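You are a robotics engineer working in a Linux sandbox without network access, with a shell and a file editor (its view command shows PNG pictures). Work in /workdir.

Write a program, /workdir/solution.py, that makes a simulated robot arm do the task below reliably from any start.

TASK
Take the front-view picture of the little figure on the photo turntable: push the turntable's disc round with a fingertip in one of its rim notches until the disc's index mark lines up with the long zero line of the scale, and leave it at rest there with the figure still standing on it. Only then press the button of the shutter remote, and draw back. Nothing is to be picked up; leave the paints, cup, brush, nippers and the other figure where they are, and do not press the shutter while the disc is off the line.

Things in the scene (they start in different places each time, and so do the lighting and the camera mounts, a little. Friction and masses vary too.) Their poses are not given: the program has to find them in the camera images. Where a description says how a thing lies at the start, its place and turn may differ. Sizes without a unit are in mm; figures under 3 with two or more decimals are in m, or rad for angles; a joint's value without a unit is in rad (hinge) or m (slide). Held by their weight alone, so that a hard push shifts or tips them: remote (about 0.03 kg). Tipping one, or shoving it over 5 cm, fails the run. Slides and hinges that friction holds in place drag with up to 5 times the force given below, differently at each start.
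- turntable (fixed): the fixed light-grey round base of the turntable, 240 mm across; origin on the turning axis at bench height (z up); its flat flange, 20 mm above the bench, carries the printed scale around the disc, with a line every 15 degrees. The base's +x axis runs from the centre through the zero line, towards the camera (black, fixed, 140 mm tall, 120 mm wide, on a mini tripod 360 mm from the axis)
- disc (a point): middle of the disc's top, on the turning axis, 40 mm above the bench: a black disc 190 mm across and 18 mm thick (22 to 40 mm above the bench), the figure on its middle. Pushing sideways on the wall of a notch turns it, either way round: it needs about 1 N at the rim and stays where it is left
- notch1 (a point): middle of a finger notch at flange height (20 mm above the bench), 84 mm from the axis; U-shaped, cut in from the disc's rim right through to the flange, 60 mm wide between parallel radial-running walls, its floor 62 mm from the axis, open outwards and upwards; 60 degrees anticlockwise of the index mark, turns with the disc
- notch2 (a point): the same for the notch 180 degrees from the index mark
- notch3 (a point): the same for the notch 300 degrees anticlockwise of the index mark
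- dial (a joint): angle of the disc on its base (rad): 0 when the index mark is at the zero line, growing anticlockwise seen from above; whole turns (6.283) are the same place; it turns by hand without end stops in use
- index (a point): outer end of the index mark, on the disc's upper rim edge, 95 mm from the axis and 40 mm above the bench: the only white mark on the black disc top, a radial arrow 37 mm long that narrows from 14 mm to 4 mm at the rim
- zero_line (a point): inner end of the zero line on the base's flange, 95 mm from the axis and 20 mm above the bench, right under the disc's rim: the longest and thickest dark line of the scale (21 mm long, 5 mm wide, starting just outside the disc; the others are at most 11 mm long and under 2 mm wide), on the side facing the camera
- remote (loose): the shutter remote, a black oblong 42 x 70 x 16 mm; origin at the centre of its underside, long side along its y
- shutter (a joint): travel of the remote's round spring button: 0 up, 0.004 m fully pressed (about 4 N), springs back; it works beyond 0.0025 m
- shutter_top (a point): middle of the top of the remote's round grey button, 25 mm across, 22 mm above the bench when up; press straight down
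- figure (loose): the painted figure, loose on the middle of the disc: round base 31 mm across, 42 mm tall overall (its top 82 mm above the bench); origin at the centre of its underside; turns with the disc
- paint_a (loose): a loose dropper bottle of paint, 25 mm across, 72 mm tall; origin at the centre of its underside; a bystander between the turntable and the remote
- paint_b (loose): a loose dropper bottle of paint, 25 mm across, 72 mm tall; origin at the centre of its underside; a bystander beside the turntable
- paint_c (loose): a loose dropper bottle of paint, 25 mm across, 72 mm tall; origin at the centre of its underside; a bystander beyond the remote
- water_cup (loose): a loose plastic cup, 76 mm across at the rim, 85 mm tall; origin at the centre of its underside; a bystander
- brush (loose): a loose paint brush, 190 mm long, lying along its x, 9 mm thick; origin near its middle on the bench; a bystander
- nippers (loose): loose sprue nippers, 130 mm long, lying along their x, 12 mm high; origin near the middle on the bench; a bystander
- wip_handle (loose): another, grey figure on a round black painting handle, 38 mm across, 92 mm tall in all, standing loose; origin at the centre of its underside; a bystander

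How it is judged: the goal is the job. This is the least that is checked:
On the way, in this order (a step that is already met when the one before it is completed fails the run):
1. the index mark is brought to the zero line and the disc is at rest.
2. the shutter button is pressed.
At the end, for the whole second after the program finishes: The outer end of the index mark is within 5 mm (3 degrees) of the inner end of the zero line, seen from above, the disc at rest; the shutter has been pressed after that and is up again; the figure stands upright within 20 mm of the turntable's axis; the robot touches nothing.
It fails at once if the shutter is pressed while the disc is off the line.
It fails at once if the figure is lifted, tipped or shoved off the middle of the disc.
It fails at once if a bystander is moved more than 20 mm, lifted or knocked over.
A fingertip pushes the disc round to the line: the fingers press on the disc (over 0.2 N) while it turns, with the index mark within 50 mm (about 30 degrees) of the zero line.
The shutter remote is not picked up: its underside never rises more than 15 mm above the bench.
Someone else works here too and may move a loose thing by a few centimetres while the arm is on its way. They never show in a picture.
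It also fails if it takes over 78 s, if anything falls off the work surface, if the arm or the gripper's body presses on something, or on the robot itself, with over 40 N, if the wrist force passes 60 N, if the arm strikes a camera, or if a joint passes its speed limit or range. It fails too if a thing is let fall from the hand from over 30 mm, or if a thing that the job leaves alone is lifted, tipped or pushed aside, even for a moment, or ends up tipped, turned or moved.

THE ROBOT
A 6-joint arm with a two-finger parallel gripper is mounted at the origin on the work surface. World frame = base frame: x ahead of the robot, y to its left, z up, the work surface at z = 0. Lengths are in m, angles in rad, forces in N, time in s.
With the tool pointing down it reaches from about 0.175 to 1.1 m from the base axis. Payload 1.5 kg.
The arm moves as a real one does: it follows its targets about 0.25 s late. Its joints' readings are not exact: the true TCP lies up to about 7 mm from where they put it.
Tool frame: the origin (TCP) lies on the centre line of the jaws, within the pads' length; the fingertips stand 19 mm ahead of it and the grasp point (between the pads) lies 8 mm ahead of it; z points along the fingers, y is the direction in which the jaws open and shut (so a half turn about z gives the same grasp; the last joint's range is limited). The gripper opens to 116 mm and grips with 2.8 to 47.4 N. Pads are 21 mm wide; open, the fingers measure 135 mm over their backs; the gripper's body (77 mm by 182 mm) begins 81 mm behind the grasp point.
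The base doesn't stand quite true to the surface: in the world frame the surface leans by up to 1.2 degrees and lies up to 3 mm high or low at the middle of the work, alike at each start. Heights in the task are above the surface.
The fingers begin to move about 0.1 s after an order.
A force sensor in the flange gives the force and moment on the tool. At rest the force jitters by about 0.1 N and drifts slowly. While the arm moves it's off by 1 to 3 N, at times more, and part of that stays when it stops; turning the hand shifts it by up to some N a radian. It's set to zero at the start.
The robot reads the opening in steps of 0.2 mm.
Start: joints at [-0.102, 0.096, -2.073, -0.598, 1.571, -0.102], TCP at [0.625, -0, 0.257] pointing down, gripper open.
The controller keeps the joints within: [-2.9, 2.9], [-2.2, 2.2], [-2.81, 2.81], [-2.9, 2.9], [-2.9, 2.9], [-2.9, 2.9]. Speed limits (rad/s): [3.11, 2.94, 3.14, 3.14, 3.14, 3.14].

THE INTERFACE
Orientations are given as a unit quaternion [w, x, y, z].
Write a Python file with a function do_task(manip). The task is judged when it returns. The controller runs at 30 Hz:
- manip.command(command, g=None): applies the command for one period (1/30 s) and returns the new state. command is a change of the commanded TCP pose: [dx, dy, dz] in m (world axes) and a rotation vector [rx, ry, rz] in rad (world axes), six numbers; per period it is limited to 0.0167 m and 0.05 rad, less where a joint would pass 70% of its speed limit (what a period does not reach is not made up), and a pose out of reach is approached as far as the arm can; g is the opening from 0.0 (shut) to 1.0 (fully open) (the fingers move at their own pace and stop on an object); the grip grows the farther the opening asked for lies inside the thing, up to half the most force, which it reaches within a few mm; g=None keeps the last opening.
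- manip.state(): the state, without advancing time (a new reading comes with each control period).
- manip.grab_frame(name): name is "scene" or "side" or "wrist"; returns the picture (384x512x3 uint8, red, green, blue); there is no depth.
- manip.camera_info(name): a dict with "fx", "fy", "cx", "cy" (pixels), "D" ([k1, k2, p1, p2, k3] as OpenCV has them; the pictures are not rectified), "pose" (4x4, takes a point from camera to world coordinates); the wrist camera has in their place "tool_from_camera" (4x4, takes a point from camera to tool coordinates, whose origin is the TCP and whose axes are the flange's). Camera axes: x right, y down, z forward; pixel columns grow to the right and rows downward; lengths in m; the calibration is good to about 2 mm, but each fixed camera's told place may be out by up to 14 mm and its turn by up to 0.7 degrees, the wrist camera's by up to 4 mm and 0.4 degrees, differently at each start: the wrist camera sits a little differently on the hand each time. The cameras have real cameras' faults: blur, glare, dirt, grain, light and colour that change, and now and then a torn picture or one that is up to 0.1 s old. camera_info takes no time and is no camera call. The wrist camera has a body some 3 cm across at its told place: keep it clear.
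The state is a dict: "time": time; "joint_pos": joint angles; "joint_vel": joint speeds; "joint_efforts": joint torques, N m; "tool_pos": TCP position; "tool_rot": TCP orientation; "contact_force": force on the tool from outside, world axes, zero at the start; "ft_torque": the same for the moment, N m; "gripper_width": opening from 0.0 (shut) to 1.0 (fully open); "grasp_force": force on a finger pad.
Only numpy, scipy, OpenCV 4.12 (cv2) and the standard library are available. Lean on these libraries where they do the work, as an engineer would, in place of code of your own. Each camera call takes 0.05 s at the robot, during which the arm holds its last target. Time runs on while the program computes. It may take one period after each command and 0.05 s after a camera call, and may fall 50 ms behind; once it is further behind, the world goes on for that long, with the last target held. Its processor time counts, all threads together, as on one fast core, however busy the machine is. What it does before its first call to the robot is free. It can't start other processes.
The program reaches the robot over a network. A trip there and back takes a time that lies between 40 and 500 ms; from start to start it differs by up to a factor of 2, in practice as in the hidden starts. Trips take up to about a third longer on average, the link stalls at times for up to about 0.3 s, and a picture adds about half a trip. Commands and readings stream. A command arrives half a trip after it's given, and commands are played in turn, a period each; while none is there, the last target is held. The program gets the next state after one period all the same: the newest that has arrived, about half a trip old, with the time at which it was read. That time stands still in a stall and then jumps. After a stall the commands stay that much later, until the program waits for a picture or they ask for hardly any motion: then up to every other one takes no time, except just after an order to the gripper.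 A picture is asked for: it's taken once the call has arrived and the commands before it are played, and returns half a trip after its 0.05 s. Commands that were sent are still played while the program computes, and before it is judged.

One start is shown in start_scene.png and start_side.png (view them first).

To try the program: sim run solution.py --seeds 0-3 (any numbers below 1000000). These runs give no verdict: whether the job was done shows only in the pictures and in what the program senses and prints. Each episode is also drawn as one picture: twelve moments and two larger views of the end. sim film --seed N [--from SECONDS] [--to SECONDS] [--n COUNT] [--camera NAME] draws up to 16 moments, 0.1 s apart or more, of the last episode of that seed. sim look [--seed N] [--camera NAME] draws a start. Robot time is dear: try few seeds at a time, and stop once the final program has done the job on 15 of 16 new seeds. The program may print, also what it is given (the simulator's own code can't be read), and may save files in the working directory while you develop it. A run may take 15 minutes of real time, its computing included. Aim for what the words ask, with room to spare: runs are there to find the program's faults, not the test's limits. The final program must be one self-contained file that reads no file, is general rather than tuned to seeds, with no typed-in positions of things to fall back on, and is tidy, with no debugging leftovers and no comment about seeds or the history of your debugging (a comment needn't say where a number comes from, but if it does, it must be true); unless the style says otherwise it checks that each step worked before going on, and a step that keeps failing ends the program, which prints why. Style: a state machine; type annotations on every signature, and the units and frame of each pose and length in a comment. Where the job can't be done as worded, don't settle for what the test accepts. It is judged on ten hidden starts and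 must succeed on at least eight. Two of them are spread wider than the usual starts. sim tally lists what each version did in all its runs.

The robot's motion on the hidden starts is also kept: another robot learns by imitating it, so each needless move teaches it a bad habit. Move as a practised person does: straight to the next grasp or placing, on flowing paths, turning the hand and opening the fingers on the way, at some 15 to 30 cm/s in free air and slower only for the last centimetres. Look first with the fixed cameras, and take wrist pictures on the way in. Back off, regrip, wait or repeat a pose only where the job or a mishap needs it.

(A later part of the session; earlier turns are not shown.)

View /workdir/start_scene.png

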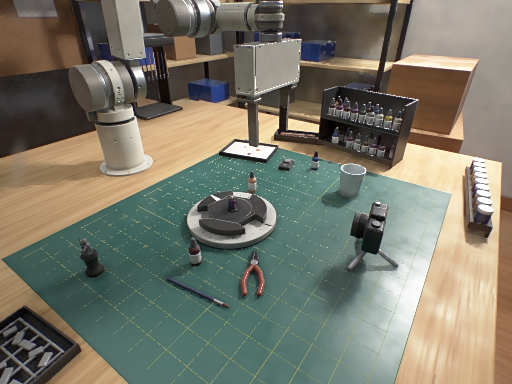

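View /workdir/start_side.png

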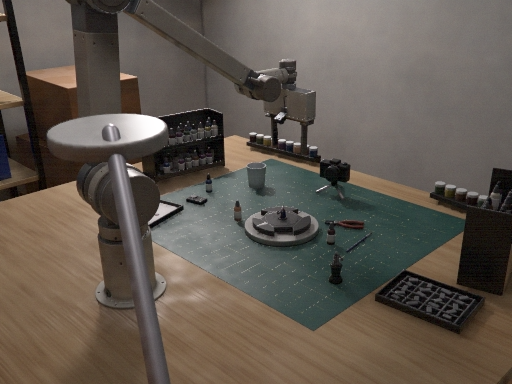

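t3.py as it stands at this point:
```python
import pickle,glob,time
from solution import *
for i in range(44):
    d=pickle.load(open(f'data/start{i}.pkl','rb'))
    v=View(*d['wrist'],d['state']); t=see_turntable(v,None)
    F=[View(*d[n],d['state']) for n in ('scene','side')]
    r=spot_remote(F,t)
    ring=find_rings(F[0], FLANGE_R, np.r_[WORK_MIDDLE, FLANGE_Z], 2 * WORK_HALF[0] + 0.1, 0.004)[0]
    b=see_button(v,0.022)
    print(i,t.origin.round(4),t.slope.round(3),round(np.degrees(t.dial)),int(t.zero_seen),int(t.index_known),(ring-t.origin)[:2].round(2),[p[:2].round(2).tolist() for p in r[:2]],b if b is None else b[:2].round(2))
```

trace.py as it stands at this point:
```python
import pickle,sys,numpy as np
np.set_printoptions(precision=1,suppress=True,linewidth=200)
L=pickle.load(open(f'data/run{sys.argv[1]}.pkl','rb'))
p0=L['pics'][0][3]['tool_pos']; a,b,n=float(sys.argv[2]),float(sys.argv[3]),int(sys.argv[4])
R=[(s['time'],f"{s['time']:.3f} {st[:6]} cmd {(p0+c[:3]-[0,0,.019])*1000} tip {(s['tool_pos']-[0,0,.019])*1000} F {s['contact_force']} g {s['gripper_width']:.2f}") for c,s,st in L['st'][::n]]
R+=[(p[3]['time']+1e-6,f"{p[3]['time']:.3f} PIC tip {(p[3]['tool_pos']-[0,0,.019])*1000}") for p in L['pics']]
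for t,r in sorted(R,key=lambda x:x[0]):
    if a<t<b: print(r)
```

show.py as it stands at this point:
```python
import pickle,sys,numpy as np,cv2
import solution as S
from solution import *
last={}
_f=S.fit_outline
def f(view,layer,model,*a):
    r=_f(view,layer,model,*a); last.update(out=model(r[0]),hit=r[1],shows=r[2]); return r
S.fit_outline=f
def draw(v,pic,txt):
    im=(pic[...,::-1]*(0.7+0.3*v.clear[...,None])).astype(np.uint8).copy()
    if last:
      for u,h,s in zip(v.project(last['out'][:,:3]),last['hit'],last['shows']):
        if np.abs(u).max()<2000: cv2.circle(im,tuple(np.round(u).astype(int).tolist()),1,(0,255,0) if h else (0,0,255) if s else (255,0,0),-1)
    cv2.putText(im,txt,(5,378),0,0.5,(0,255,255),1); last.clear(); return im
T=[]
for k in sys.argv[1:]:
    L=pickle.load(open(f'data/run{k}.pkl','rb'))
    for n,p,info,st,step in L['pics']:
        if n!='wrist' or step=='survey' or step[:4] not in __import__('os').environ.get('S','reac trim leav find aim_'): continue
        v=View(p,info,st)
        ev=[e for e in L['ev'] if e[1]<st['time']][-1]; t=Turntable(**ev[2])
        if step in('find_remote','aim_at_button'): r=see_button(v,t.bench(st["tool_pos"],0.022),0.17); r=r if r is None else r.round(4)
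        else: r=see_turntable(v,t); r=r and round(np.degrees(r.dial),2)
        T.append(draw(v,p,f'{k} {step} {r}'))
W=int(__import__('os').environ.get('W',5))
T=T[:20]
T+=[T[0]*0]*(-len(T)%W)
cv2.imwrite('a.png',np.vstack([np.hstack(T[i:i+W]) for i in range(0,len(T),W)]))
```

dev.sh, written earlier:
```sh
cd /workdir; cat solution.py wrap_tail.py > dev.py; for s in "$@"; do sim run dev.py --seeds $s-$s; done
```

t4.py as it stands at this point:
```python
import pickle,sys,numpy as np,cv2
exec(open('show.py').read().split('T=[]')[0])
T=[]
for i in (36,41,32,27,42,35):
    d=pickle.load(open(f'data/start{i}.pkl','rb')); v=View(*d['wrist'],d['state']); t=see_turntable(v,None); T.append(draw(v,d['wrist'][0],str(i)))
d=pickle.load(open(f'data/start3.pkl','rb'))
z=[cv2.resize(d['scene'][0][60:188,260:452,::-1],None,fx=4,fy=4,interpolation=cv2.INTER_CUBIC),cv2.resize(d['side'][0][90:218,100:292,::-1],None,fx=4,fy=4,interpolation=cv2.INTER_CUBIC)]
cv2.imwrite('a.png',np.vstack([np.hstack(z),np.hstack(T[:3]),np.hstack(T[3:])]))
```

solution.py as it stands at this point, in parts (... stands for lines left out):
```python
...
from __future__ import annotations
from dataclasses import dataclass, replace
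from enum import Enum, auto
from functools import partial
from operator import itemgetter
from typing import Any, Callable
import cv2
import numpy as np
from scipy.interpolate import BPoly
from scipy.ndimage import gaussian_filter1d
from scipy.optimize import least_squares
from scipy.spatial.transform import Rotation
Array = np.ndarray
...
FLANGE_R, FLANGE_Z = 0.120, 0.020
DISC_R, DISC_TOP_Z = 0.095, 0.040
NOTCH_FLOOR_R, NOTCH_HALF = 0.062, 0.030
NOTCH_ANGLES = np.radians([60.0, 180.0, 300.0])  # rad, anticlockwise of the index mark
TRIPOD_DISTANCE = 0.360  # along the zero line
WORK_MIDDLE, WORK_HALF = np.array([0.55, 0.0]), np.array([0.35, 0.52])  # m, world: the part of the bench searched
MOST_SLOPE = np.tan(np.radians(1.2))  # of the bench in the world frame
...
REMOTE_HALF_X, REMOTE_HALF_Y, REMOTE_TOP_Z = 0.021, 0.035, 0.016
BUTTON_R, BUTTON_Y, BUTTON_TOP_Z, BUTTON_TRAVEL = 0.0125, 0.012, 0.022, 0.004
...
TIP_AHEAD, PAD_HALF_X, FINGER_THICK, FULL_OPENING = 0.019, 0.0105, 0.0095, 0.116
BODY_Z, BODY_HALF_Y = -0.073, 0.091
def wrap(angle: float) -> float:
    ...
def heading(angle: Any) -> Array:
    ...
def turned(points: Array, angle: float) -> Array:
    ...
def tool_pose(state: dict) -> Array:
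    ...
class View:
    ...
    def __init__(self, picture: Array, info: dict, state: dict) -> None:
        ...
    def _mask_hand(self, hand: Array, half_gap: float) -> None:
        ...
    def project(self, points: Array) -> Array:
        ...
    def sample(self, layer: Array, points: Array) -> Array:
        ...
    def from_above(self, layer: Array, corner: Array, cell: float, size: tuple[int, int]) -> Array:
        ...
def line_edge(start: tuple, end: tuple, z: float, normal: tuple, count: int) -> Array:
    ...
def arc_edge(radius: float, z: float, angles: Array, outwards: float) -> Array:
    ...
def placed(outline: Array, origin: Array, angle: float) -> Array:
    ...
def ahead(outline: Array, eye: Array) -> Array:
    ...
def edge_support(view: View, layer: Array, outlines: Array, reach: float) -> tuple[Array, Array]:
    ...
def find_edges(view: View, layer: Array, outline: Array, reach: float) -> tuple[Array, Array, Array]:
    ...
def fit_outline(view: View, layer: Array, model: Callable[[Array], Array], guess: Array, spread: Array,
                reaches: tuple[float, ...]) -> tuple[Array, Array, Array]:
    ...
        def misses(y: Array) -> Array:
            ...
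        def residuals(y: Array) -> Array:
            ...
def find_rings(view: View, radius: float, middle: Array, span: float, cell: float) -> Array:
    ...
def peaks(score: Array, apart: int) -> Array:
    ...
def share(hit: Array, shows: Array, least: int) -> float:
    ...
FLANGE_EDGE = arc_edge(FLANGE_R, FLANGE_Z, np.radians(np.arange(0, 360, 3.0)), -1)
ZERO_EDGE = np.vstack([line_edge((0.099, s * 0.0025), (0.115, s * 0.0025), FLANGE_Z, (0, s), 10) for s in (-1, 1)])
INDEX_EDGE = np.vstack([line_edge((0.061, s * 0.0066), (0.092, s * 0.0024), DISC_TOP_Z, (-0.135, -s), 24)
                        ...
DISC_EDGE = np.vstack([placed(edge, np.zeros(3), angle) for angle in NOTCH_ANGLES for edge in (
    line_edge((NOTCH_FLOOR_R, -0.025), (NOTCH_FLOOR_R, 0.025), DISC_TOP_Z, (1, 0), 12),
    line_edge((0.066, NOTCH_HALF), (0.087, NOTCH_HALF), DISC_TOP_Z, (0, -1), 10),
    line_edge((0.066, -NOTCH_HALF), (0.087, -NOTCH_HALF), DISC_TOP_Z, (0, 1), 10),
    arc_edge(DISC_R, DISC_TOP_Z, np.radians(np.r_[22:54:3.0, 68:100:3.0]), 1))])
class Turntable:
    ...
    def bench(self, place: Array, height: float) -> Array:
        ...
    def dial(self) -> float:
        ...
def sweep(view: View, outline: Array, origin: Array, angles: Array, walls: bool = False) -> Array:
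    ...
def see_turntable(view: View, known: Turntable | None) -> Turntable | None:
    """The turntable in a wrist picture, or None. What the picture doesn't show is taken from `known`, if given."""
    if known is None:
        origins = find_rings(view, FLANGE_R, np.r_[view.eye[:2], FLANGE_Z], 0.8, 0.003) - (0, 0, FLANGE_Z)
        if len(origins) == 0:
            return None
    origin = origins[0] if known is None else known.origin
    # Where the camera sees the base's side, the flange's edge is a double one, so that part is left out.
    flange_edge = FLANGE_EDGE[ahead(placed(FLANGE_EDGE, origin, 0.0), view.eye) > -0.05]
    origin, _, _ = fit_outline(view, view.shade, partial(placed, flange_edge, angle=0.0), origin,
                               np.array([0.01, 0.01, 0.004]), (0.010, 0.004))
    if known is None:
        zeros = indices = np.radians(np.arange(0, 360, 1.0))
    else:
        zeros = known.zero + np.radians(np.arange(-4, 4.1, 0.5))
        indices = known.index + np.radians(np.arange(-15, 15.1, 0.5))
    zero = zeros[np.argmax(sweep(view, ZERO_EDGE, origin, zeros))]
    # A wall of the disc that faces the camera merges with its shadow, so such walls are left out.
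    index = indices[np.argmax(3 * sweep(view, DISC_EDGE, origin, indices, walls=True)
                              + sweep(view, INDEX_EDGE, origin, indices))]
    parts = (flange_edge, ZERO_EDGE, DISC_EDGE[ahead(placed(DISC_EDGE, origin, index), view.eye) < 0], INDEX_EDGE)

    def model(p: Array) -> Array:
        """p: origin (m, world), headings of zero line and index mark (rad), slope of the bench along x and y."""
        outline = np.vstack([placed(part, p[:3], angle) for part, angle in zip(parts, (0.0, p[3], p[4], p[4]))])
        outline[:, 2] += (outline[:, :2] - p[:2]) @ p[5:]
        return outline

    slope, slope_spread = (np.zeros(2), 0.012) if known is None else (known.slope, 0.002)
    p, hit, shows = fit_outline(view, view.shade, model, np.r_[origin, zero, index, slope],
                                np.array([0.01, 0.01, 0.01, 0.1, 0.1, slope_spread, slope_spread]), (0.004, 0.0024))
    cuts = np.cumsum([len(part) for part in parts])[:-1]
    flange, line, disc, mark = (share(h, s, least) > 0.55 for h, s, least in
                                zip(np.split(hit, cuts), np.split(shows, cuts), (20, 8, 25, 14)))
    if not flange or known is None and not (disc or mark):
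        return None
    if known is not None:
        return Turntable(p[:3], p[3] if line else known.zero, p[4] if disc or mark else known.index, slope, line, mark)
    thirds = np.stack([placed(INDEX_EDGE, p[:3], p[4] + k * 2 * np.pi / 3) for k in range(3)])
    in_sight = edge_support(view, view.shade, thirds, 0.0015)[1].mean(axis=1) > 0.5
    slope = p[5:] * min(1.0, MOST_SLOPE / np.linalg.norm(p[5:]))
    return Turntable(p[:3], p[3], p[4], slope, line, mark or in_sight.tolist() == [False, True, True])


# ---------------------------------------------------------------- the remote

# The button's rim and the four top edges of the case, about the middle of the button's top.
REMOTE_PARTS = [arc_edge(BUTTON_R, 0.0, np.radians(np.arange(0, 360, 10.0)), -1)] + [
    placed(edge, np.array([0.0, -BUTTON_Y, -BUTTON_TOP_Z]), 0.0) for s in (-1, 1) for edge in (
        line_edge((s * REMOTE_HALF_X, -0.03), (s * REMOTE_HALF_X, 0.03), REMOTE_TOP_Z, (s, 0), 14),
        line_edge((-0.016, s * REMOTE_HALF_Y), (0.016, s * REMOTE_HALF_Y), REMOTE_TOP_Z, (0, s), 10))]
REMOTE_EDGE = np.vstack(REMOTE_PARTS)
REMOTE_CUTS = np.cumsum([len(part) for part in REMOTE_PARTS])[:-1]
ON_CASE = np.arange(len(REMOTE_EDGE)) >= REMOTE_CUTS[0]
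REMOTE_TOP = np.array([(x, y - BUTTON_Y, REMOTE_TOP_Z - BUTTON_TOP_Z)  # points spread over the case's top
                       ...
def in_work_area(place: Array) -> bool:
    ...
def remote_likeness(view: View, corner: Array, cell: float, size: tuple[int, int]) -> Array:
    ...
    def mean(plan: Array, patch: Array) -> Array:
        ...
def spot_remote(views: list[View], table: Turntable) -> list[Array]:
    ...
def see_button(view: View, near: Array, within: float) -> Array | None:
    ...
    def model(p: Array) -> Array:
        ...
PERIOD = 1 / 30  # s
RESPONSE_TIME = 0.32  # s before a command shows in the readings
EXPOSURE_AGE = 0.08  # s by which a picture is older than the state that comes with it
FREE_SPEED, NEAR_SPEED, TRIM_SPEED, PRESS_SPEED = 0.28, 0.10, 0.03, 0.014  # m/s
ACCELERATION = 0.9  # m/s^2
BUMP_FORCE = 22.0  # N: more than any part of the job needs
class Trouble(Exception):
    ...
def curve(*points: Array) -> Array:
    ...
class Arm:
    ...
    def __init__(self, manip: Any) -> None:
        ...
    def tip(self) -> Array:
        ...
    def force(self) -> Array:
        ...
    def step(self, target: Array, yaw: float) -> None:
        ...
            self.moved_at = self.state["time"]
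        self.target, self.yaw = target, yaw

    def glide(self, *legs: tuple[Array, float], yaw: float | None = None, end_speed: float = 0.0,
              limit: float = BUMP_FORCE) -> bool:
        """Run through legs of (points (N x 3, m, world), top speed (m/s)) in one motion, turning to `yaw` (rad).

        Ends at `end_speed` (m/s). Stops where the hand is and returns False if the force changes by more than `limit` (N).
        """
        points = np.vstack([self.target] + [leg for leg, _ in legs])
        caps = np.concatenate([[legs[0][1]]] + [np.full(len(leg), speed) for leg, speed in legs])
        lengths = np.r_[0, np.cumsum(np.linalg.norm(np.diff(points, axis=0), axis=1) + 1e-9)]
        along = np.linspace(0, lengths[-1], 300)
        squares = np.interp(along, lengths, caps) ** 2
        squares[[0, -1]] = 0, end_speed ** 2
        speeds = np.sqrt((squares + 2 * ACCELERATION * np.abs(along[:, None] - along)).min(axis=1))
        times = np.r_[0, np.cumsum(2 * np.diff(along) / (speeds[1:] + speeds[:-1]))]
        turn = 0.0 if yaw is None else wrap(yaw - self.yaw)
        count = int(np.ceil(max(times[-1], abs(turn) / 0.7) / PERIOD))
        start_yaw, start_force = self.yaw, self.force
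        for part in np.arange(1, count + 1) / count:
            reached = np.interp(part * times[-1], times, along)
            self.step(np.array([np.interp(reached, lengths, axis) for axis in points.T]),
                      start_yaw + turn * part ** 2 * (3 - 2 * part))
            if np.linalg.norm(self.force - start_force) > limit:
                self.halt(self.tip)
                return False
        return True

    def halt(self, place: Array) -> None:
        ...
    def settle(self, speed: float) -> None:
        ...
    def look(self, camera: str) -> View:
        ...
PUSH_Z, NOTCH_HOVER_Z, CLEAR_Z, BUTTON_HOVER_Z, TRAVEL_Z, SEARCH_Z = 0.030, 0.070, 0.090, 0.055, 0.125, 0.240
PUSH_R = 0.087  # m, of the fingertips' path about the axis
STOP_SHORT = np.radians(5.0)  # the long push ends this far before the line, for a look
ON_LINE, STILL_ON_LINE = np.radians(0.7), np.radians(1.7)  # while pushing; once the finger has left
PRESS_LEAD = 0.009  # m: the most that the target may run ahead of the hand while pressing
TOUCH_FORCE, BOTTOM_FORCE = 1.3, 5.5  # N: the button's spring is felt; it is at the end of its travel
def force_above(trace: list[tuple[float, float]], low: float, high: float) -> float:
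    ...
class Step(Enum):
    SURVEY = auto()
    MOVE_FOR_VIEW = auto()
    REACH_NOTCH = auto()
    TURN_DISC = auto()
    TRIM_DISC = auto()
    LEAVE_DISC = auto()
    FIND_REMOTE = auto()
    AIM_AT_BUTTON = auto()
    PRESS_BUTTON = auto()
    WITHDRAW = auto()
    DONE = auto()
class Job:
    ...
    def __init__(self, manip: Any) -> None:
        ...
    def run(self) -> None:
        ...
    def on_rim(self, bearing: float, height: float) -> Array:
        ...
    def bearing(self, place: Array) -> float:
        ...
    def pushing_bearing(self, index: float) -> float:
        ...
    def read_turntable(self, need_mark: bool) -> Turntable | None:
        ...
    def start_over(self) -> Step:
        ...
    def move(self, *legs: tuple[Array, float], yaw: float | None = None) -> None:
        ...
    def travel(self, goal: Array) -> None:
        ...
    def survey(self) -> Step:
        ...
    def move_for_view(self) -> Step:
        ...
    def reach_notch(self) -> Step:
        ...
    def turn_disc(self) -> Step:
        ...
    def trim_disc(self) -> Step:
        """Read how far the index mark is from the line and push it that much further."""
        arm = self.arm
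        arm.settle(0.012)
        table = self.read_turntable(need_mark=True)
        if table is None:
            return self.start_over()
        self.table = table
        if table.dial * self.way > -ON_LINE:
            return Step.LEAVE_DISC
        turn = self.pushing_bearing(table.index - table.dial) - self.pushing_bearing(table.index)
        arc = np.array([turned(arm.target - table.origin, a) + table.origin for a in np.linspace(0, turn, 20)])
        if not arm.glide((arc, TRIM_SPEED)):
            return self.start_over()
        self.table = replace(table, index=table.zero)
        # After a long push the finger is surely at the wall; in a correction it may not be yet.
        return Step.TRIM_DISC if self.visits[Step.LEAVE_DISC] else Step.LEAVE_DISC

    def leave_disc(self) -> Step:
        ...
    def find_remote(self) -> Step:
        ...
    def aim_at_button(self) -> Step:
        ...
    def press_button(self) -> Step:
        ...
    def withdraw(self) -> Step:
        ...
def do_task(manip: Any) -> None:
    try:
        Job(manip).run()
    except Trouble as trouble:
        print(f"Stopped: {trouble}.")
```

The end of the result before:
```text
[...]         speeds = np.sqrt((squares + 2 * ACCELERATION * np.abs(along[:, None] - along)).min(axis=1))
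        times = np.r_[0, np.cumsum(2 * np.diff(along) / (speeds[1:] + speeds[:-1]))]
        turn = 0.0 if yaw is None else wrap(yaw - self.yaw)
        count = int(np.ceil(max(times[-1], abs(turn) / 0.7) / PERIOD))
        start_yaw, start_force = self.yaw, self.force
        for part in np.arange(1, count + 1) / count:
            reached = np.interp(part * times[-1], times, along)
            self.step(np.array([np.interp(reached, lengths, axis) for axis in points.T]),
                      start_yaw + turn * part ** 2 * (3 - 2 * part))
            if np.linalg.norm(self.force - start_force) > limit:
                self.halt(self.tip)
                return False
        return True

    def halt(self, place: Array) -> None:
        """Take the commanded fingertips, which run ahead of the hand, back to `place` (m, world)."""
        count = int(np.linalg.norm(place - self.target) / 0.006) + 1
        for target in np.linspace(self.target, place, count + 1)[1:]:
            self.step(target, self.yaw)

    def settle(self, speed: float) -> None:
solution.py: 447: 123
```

```bash
cd /workdir; python3 - <<'E'
s=open('solution.py').read()
def rep(a,b):
    global s
    assert s.count(a)==1,a
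    s=s.replace(a,b)
rep("p[4] if disc or mark else known.index","p[4] if mark else known.index")
rep("""        Ends at `end_speed` (m/s). Stops where the hand is and returns False if the force changes by more than `limit` (N).
""","""        Ends at `end_speed` (m/s). If the force changes by more than `limit` (N), it stops where the hand is
        and returns False.
""")
rep("# The button's rim and the four top edges of the case, about","# Outlines (m) of the button's rim and the four top edges of the case, about")
open('solution.py','w').write(s)
E
sed -i 's/(36,41,32,27,42,35)/(22,0,10,15,16,41)/' t4.py; sed -i 's/\[np.hstack(z),np.hstack(T\[:3\])/[np.hstack(T[:3])/' t4.py; python3 t4.py; python3 t3.py | cut -c1-62 | awk '{printf "%s | ",$0; if(NR%2==0)print ""}'
# fault injection: wrong first remote guess, button seen 3 cm off from afar, and an over-long trim
cat > inj.py <<'E'
_sr=spot_remote
def spot_remote(v,t):
    p=_sr(v,t); return p
_fr=Job.find_remote
def _f(self):
    r=_fr(self)
    if self.visits[Step.FIND_REMOTE]==1: self.button=self.button+np.array([0.03,-0.015,0])
    return r
Job.find_remote=_f
_pb=Job.pushing_bearing
def _p(self,i): return _pb(self,i)+(self.way*0.19 if self.visits[Step.TURN_DISC]==1 else 0)
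Job.pushing_bearing=_p
E
cat > inj2.py <<'E'
_s0=see_turntable
_n=[0]
def see_turntable(v,k):
    _n[0]+=1
    return None if _n[0] in (1,2,5,6,7) else _s0(v,k)
_ab=Job.aim_at_button
def _a(self):
    r=_ab(self)
    if self.visits[Step.AIM_AT_BUTTON]==1: self.button=self.button+np.array([0,-0.03,0])
    return r
Job.aim_at_button=_a
E
cat solution.py inj.py wrap_tail.py > dev.py; sim run dev.py --seeds 22-22; cat solution.py inj2.py wrap_tail.py > dev.py; sim run dev.py --seeds 10-10
```

View /workdir/a.png

```text
seed 22: ran (16.82 s, 0.41 s of it while the program computed)
  peaks (forces smoothed over 0.04 s; joint_speed as a share of its limit): {'wrist_N': 10.23, 'joint_speed': 0.17}
  printed:
     0.54 survey -> REACH_NOTCH o [ 528.9 -139.6  -12.5] zero 0.8 dial -106.93 11 sl [-0.     0.021] 
     2.55 reach_notch -> TURN_DISC o [ 529.8 -137.7  -12.1] zero 0.3 dial -106.45 10 sl [-0.     0.021] 
     4.69 turn_disc -> TRIM_DISC 
     5.88 trim_disc -> LEAVE_DISC o [ 529.7 -138.9  -10.6] zero 0.7 dial 0.70 11 sl [-0.     0.021] 
     6.83 leave_disc -> FIND_REMOTE o [ 529.2 -138.8  -10.3] zero 0.1 dial 1.11 11 sl [-0.     0.021] 
     8.69 find_remote -> AIM_AT_BUTTON button [529.6 316.3  21.3]
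    10.24 aim_at_button -> FIND_REMOTE button [529.6 316.3  21.3]
    11.13 find_remote -> AIM_AT_BUTTON button [498.1 331.8  21.3]
    12.33 aim_at_button -> PRESS_BUTTON button [498.9 331.2  21.3]
    14.35 press_button -> WITHDRAW tip [499.9 331.4  17.5] F [-2.4 -0.8  7.9]
    15.42 withdraw -> DONE tip [499.8 331.4 118.2] F [-0.7 -0.   0.4]
    log 9
seed 22 drawn, picture: /workdir/pics/film_59_22.png
1 run
seed 10: ran (27.51 s, 0.28 s of it while the program computed)
  peaks (forces smoothed over 0.04 s; joint_speed as a share of its limit): {'wrist_N': 26.25, 'joint_speed': 0.24}
  printed:
     0.80 survey -> MOVE_FOR_VIEW none none 
     2.00 move_for_view -> SURVEY 
     2.65 survey -> REACH_NOTCH o [569.3 -98.8 -11.1] zero -16.2 dial -86.30 11 sl [-0.004  0.021] 
     4.47 reach_notch -> TURN_DISC o [571.6 -97.3 -11.3] zero -16.8 dial -85.74 10 sl [-0.004  0.021] 
     6.36 turn_disc -> TRIM_DISC 
     7.62 trim_disc -> MOVE_FOR_VIEW none none none 
     9.89 move_for_view -> SURVEY 
    10.12 survey -> REACH_NOTCH o [571.7 -96.8 -12.3] zero -16.6 dial -4.76 11 sl [-0.009  0.019] 
    11.75 reach_notch -> TURN_DISC o [570.7 -98.5 -10.3] zero -16.3 dial -4.82 11 sl [-0.009  0.019] 
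    12.43 turn_disc -> TRIM_DISC 
    13.54 trim_disc -> LEAVE_DISC o [569.9 -98.3 -10.3] zero -16.8 dial -4.87 11 sl [-0.009  0.019] 
    14.74 leave_disc -> FIND_REMOTE o [569.6 -98.4  -8.7] zero -16.7 dial -1.06 11 sl [-0.009  0.019] 
    17.15 find_remote -> AIM_AT_BUTTON button [526.5 313.7  19.9]
    18.43 aim_at_button -> PRESS_BUTTON button [526.2 283.8  19.9]
    21.31 press_button -> AIM_AT_BUTTON tip [526.5 283.7  22.8] F [-0.1 -0.1 -0.4]
    22.17 aim_at_button -> AIM_AT_BUTTON button [530.2 314.2  19.9]
    23.12 aim_at_button -> PRESS_BUTTON button [529.4 313.   19.9]
    25.06 press_button -> WITHDRAW tip [530.6 313.3  17. ] F [-1.3 -1.   8.2]
    26.09 withdraw -> DONE tip [530.4 313.2 116. ] F [-0.   0.3  0.1]
    log 10
seed 10 drawn, picture: /workdir/pics/film_60_10.png
1 run
Traceback (most recent call last):
  File "/workdir/t3.py", line 9, in <module>
    b=see_button(v,0.022)
TypeError: see_button() missing 1 required positional argument: 'within'
```

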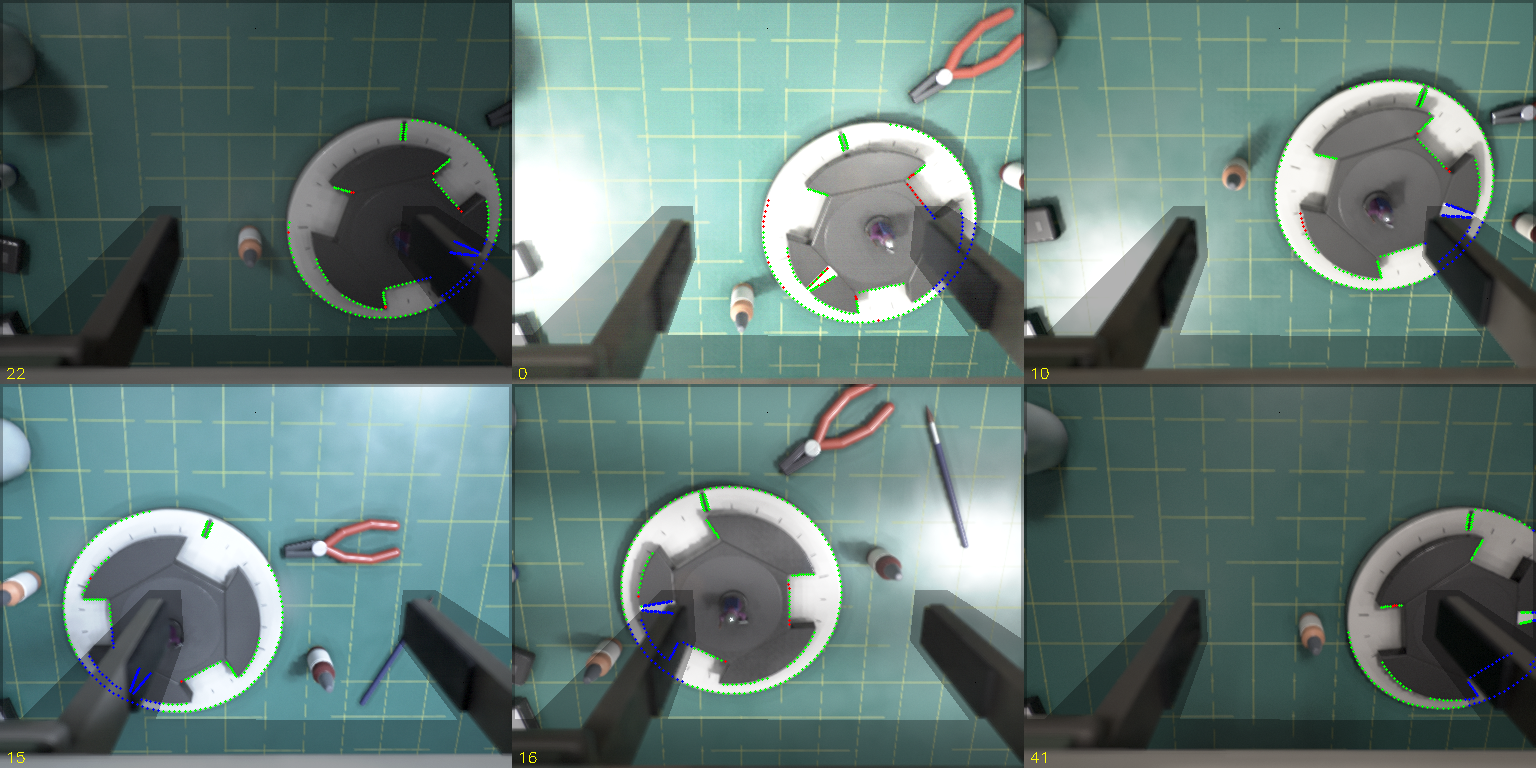

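```bash
cd /workdir; python3 - <<'E'
s=open('solution.py').read()
def rep(a,b):
    global s
    assert s.count(a)==1,a
    s=s.replace(a,b)
rep("if self.visits[Step.LEAVE_DISC] else","if self.visits[Step.TURN_DISC] > 1 else")
rep("# After a long push the finger","# After the first push the finger")
rep("""    try:
        Job(manip).run()
    except Trouble as trouble:
        print(f"Stopped: {trouble}.")
""","""    job = Job(manip)
    try:
        job.run()
    except Trouble as trouble:
        print(f"Stopped: {trouble}.")
    else:
        print(f"Shutter pressed with the index mark {np.degrees(job.table.dial):+.1f} degrees from the zero line.")
""")
open('solution.py','w').write(s)
E
sim run solution.py --seeds 1000-1007
```

```text
seed 1000: ran (14.42 s, 0.17 s of it while the program computed)
  peaks (forces smoothed over 0.04 s; joint_speed as a share of its limit): {'wrist_N': 11.98, 'joint_speed': 0.22}
  printed:
    Shutter pressed with the index mark -0.5 degrees from the zero line.
seed 1001: ran (19.02 s, 0.13 s of it while the program computed)
  peaks (forces smoothed over 0.04 s; joint_speed as a share of its limit): {'wrist_N': 11.58, 'joint_speed': 0.2}
  printed:
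    Shutter pressed with the index mark -0.2 degrees from the zero line.
seed 1002: ran (16.18 s, 0.12 s of it while the program computed)
  peaks (forces smoothed over 0.04 s; joint_speed as a share of its limit): {'wrist_N': 11.78, 'joint_speed': 0.18}
  printed:
    Shutter pressed with the index mark +0.6 degrees from the zero line.
seed 1003: ran (13.75 s, 0.12 s of it while the program computed)
  peaks (forces smoothed over 0.04 s; joint_speed as a share of its limit): {'wrist_N': 7.9, 'joint_speed': 0.19}
  printed:
    Shutter pressed with the index mark +0.5 degrees from the zero line.
seed 1004: ran (23.49 s, 0.23 s of it while the program computed)
  peaks (forces smoothed over 0.04 s; joint_speed as a share of its limit): {'wrist_N': 25.13, 'joint_speed': 0.3}
  printed:
    Shutter pressed with the index mark -0.3 degrees from the zero line.
seed 1005: ran (24.84 s, 0.11 s of it while the program computed)
  peaks (forces smoothed over 0.04 s; joint_speed as a share of its limit): {'wrist_N': 12.15, 'joint_speed': 0.26}
  printed:
    Shutter pressed with the index mark -0.1 degrees from the zero line.
seed 1006: ran (15.02 s, 0.25 s of it while the program computed)
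  peaks (forces smoothed over 0.04 s; joint_speed as a share of its limit): {'wrist_N': 13.14, 'joint_speed': 0.22}
  printed:
    Shutter pressed with the index mark +0.2 degrees from the zero line.
seed 1007: ran (15.84 s, 0.24 s of it while the program computed)
  peaks (forces smoothed over 0.04 s; joint_speed as a share of its limit): {'wrist_N': 13.81, 'joint_speed': 0.19}
  printed:
    Shutter pressed with the index mark +0.9 degrees from the zero line.
seed 1000 drawn, picture: /workdir/pics/film_68_1000.png
seed 1001 drawn, picture: /workdir/pics/film_68_1001.png
seed 1002 drawn, picture: /workdir/pics/film_68_1002.png
seed 1003 drawn, picture: /workdir/pics/film_68_1003.png
seed 1004 drawn, picture: /workdir/pics/film_68_1004.png
seed 1005 drawn, picture: /workdir/pics/film_68_1005.png
seed 1006 drawn, picture: /workdir/pics/film_68_1006.png
seed 1007 drawn, picture: /workdir/pics/film_68_1007.png
8 run
```

```bash
cd /workdir; bash dev.sh 1001 1004 1005 | grep -v drawn
```

```text
seed 1001: ran (19.08 s, 0.18 s of it while the program computed)
  peaks (forces smoothed over 0.04 s; joint_speed as a share of its limit): {'wrist_N': 11.56, 'joint_speed': 0.2}
  printed:
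     0.53 survey -> REACH_NOTCH o [614.2 -45.3  -8.7] zero 14.9 dial -64.97 11 sl [-0.006  0.02 ] 
     2.22 reach_notch -> TURN_DISC o [615.4 -45.   -8.2] zero 14.8 dial -65.05 11 sl [-0.006  0.02 ] 
     3.83 turn_disc -> TRIM_DISC 
     5.17 trim_disc -> LEAVE_DISC o [615.4 -45.4  -8. ] zero 14.9 dial -6.90 11 sl [-0.006  0.02 ] 
     6.34 leave_disc -> REACH_NOTCH o [615.8 -45.6  -6.9] zero 15.1 dial 1.70 11 sl [-0.006  0.02 ] 
     7.24 reach_notch -> TURN_DISC o [615.4 -45.8  -7.8] zero 14.9 dial 1.62 11 sl [-0.006  0.02 ] 
     7.87 turn_disc -> TRIM_DISC 
     8.61 trim_disc -> TRIM_DISC o [615.4 -45.1  -8.3] zero 14.8 dial 1.50 11 sl [-0.006  0.02 ] 
     9.28 trim_disc -> TRIM_DISC o [615.3 -45.1  -8.5] zero 14.7 dial 1.48 11 sl [-0.006  0.02 ] 
     9.93 trim_disc -> TRIM_DISC o [615.3 -45.1  -8.6] zero 14.7 dial 1.46 11 sl [-0.006  0.02 ] 
    10.57 trim_disc -> TRIM_DISC o [615.3 -45.1  -8.9] zero 14.6 dial 1.44 11 sl [-0.006  0.02 ] 
    11.09 trim_disc -> LEAVE_DISC o [615.3 -45.1  -8.6] zero 14.7 dial -0.06 11 sl [-0.006  0.02 ] 
    11.89 leave_disc -> FIND_REMOTE o [615.5 -45.3  -7.8] zero 14.8 dial -0.03 11 sl [-0.006  0.02 ] 
    13.35 find_remote -> AIM_AT_BUTTON button [526.1 259.3  20.1]
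    14.65 aim_at_button -> PRESS_BUTTON button [524.3 261.   20.1]
    16.62 press_button -> WITHDRAW tip [525.5 261.2  16.2] F [-1.8 -0.8  9.5]
    17.68 withdraw -> DONE tip [525.2 261.1 116.8] F [ 0.2  0.  -0. ]
    Shutter pressed with the index mark -0.0 degrees from the zero line.
    log 11
1 run
seed 1004: ran (25.31 s, 0.16 s of it while the program computed)
  peaks (forces smoothed over 0.04 s; joint_speed as a share of its limit): {'wrist_N': 25.2, 'joint_speed': 0.26}
  printed:
     0.71 survey -> REACH_NOTCH o [ 516.5 -146.8   -6.3] zero -5.4 dial -172.42 11 sl [-0.006  0.02 ] 
     3.01 reach_notch -> TURN_DISC o [ 518.4 -144.1   -2.4] zero -5.4 dial -170.94 01 sl [-0.006  0.02 ] 
     5.81 turn_disc -> MOVE_FOR_VIEW 
     8.10 move_for_view -> SURVEY 
     8.74 survey -> MOVE_FOR_VIEW o [ 518.1 -144.6   -6.8] zero -5.7 dial -72.19 10 sl [-0.014  0.016] o [ 518.  -145.3   -7. ] zero -5.7 dial -72.25 10 sl [-0.012  0.017] 
     9.82 move_for_view -> SURVEY 
    10.36 survey -> REACH_NOTCH o [ 518.1 -143.9   -6.6] zero -6.0 dial -71.62 10 sl [-0.018  0.011] o [ 518.  -144.1   -6.6] zero -6.0 dial -71.73 11 sl [-0.016  0.013] 
    11.98 reach_notch -> TURN_DISC o [ 518.5 -145.    -5.8] zero -6.0 dial -71.69 01 sl [-0.016  0.013] 
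    13.69 turn_disc -> TRIM_DISC 
    15.00 trim_disc -> TRIM_DISC o [ 518.9 -145.7   -5.5] zero -5.8 dial -9.63 11 sl [-0.016  0.013] 
    15.68 trim_disc -> LEAVE_DISC o [ 519.  -145.7   -5.2] zero -5.9 dial -0.68 11 sl [-0.016  0.013] 
    16.55 leave_disc -> FIND_REMOTE o [ 518.1 -145.6   -4.4] zero -5.7 dial -0.38 11 sl [-0.016  0.013] 
    19.04 find_remote -> AIM_AT_BUTTON button [506.5 289.9  22.8]
    20.44 aim_at_button -> PRESS_BUTTON button [503.3 291.3  22.8]
    22.63 press_button -> WITHDRAW tip [504.3 291.5  16.8] F [-1.6 -0.5  8.1]
    23.70 withdraw -> DONE tip [504.7 291.7 116.1] F [0.4 0.6 0.1]
    Shutter pressed with the index mark -0.4 degrees from the zero line.
    log 12
1 run
seed 1005: ran (24.29 s, 0.23 s of it while the program computed)
  peaks (forces smoothed over 0.04 s; joint_speed as a share of its limit): {'wrist_N': 11.07, 'joint_speed': 0.26}
  printed:
     0.69 survey -> REACH_NOTCH o [525.1 -31.9  -6.3] zero 9.5 dial 163.94 11 sl [0.005 0.02 ] 
     2.72 reach_notch -> TURN_DISC o [525.4 -33.8  -4.8] zero 9.5 dial 163.49 01 sl [0.005 0.02 ] 
     5.82 turn_disc -> TRIM_DISC 
     7.12 trim_disc -> MOVE_FOR_VIEW none none none 
     9.29 move_for_view -> SURVEY 
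     9.56 survey -> REACH_NOTCH o [525.  -33.3  -6.4] zero 9.5 dial 3.84 11 sl [0.001 0.021] 
    11.38 reach_notch -> TURN_DISC o [524.9 -31.1  -4.7] zero 9.5 dial 3.74 11 sl [0.001 0.021] 
    12.02 turn_disc -> TRIM_DISC 
    13.03 trim_disc -> TRIM_DISC o [524.8 -30.9  -4.9] zero 9.2 dial 3.64 11 sl [0.001 0.021] 
    13.88 trim_disc -> TRIM_DISC o [525.2 -31.1  -4.4] zero 9.1 dial 3.30 11 sl [0.001 0.021] 
    14.52 trim_disc -> LEAVE_DISC o [525.3 -30.9  -4.7] zero 9.1 dial 0.30 11 sl [0.001 0.021] 
    15.37 leave_disc -> FIND_REMOTE o [525.4 -30.7  -4.6] zero 9.2 dial 0.26 11 sl [0.001 0.021] 
    17.96 find_remote -> AIM_AT_BUTTON button [559.2 418.9  26.7]
    19.40 aim_at_button -> PRESS_BUTTON button [557.6 418.7  26.7]
    21.77 press_button -> WITHDRAW tip [559.  419.1  18.6] F [-1.8 -2.3  9.7]
    22.84 withdraw -> DONE tip [558.7 418.9 121.2] F [-0.9 -0.4  0. ]
    Shutter pressed with the index mark +0.3 degrees from the zero line.
    log 13
1 run
```

```bash
cd /workdir; python3 trace.py 11 4.3 6.4 3; echo; python3 trace.py 12 3 6.3 3; S="reac trim" W=4 python3 show.py 12 13
```

View /workdir/a.png

```text
4.383 trim_d cmd [629.   40.9  23.4] tip [633.4  37.3  22.8] F [ 4.2 -8.8 -1.5] g 0.00
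4.492 trim_d cmd [629.   40.9  23.4] tip [631.6  38.   22.9] F [ 4.1 -8.6 -1.6] g 0.00
4.733 PIC tip [630.4  38.4  23. ]
4.808 trim_d cmd [627.6  41.1  23.4] tip [630.3  38.4  23. ] F [ 3.8 -8.6 -1.4] g 0.00
4.908 trim_d cmd [624.8  41.5  23.4] tip [630.3  38.4  23. ] F [ 4.  -8.6 -1.4] g 0.00
5.000 trim_d cmd [622.   41.7  23.4] tip [630.   38.4  23. ] F [ 4.2 -8.2 -1.6] g 0.00
5.108 trim_d cmd [619.2  41.9  23.4] tip [628.8  38.6  23. ] F [ 4.2 -8.4 -1.3] g 0.00
5.208 leave_ cmd [617.8  41.9  23.4] tip [626.8  38.9  23.1] F [ 4.4 -8.3 -1.6] g 0.00
5.300 leave_ cmd [617.8  41.9  23.4] tip [624.6  39.2  23.1] F [ 4.4 -8.3 -1.6] g 0.00
5.408 leave_ cmd [617.8  41.9  23.4] tip [622.1  39.4  23.2] F [ 4.7 -7.9 -1.6] g 0.00
5.508 leave_ cmd [617.8  41.9  23.4] tip [620.7  39.6  23.2] F [ 4.6 -7.2 -1.4] g 0.00
5.608 leave_ cmd [618.3  41.9  23.5] tip [620.   39.6  23.3] F [ 5.2 -7.6 -1.5] g 0.00
5.708 leave_ cmd [621.5  41.7  29.3] tip [619.7  39.7  23.3] F [ 5.  -7.  -0.9] g 0.00
5.808 leave_ cmd [623.6  41.5  44.1] tip [619.6  39.7  23.3] F [ 4.8 -6.6 -1.7] g 0.00
5.908 leave_ cmd [624.5  41.5  61.3] tip [619.9  40.4  24.4] F [ 2.  -1.8 -2.7] g 0.00
6.000 leave_ cmd [624.8  41.5  76.3] tip [618.8  41.2  27.8] F [ 4.5 -1.6 -4.6] g 0.00
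6.108 leave_ cmd [624.8  41.5  83.2] tip [618.3  42.   38.9] F [-0.3  0.3  0.1] g 0.00
6.342 PIC tip [624.3  42.   72.7]

3.008 PIC tip [ 477.  -223.4   64.8]
3.033 turn_d cmd [ 476.  -223.6   61.7] tip [ 477.  -223.4   64.6] F [-0.3 -0.5  0.4] g 0.00
3.142 turn_d cmd [ 477.4 -223.1   54.9] tip [ 476.7 -223.5   64. ] F [-0.3 -1.   0.5] g 0.00
3.242 turn_d cmd [ 478.7 -222.5   45. ] tip [ 476.6 -223.6   63.6] F [-0.5 -0.8  0.4] g 0.00
3.342 turn_d cmd [ 479.6 -222.2   35.1] tip [ 476.8 -223.8   62.6] F [-0.8 -0.7  0.5] g 0.00
3.442 turn_d cmd [ 482.4 -223.1   26.4] tip [ 476.9 -223.9   58.5] F [-0.5 -1.3  0.4] g 0.00
3.542 turn_d cmd [ 491.6 -226.8   26.1] tip [ 476.6 -223.7   50.6] F [-0.3 -0.8  0. ] g 0.00
3.642 turn_d cmd [ 501.2 -229.3   26. ] tip [ 476.  -223.2   40.9] F [-0.9 -1.3  0.1] g 0.00
3.733 turn_d cmd [ 511.  -230.7   25.9] tip [ 476.2 -222.7   32.4] F [-1.2 -0.4 -0.1] g 0.00
3.842 turn_d cmd [ 521.  -231.    25.8] tip [ 483.1 -224.5   28.1] F [-1.2 -1.1  0.1] g 0.00
3.933 turn_d cmd [ 530.9 -230.2   25.8] tip [ 492.7 -227.4   27.9] F [-0.9 -1.4  0.9] g 0.00
4.042 turn_d cmd [ 540.6 -228.2   25.8] tip [ 504.9 -230.3   29. ] F [-0.5 -1.   0.8] g 0.00
4.133 turn_d cmd [ 550.1 -225.1   25.8] tip [ 513.3 -231.    28.5] F [-6.8 -0.8 10.1] g 0.00
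4.242 turn_d cmd [ 559.1 -221.    25.8] tip [ 523.8 -231.1   28.5] F [-6.3  0.4  9. ] g 0.00
4.342 turn_d cmd [ 567.6 -215.8   25.9] tip [ 533.6 -230.2   28.5] F [-5.9 -0.2  9.1] g 0.00
4.442 turn_d cmd [ 575.5 -209.8   26. ] tip [ 543.3 -228.2   28.5] F [-6.4 -1.   9.1] g 0.00
4.542 turn_d cmd [ 582.6 -202.8   26.1] tip [ 552.6 -225.3   28.6] F [-5.8 -2.4  8.5] g 0.00
4.642 turn_d cmd [ 588.9 -195.1   26.2] tip [ 561.5 -221.4   28.6] F [-5.6 -3.1  8.2] g 0.00
4.742 turn_d cmd [ 594.3 -186.8   26.3] tip [ 569.6 -216.6   28.7] F [-5.1 -3.8  7.9] g 0.00
4.842 turn_d cmd [ 598.6 -177.9   26.5] tip [ 577.3 -210.8   28.8] F [-5.3 -4.2  7.2] g 0.00
4.942 turn_d cmd [ 602.  -168.5   26.7] tip [ 584.3 -204.1   28.9] F [-5.8 -4.1  6.7] g 0.00
5.042 turn_d cmd [ 604.2 -158.8   26.8] tip [ 590.5 -196.6   29.1] F [-5.1 -4.9  7. ] g 0.00
5.125 turn_d cmd [ 605.3 -148.9   27. ] tip [ 595.  -189.8   29.2] F [-4.4 -5.2  6.1] g 0.00
5.225 turn_d cmd [ 605.3 -139.    27.2] tip [ 599.6 -181.1   29.4] F [-4.2 -4.9  6.1] g 0.00
5.333 turn_d cmd [ 604.2 -129.1   27.4] tip [ 603.4 -171.1   29.6] F [-3.7 -6.1  5.8] g 0.00
5.442 turn_d cmd [ 601.9 -119.5   27.6] tip [ 606.2 -161.1   29.7] F [-8.1 -6.6 12.1] g 0.00
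5.533 turn_d cmd [ 598.6 -110.1   27.9] tip [ 608.2 -153.    29.7] F [-12.6  -6.3  18.7] g 0.00
5.642 turn_d cmd [ 602.2 -126.2   28.5] tip [ 610.3 -143.6   29.9] F [-9.9 -8.5 16.4] g 0.00
5.733 turn_d cmd [ 605.9 -142.4   29.2] tip [ 610.3 -134.7   30.2] F [-4.6 -7.7 12.5] g 0.00
5.842 move_f cmd [ 608.4 -153.2   30.1] tip [ 608.8 -126.2   30.4] F [-1.9 -5.6 11.7] g 0.00
5.942 move_f cmd [ 608.4 -153.2   36.8] tip [ 608.6 -125.3   30.4] F [-1.3 -3.7  9.3] g 0.00
6.042 move_f cmd [ 608.4 -153.2   51.1] tip [ 608.5 -128.4   30.5] F [-0.6  1.3  2.4] g 0.00
6.142 move_f cmd [ 608.4 -153.2   63. ] tip [ 608.5 -137.1   31. ] F [-0.7 -1.4 -0.4] g 0.00
6.242 move_f cmd [ 608.4 -153.2   66.9] tip [ 608.1 -144.6   31.9] F [-0.7 -0.8 -0.3] g 0.00
```

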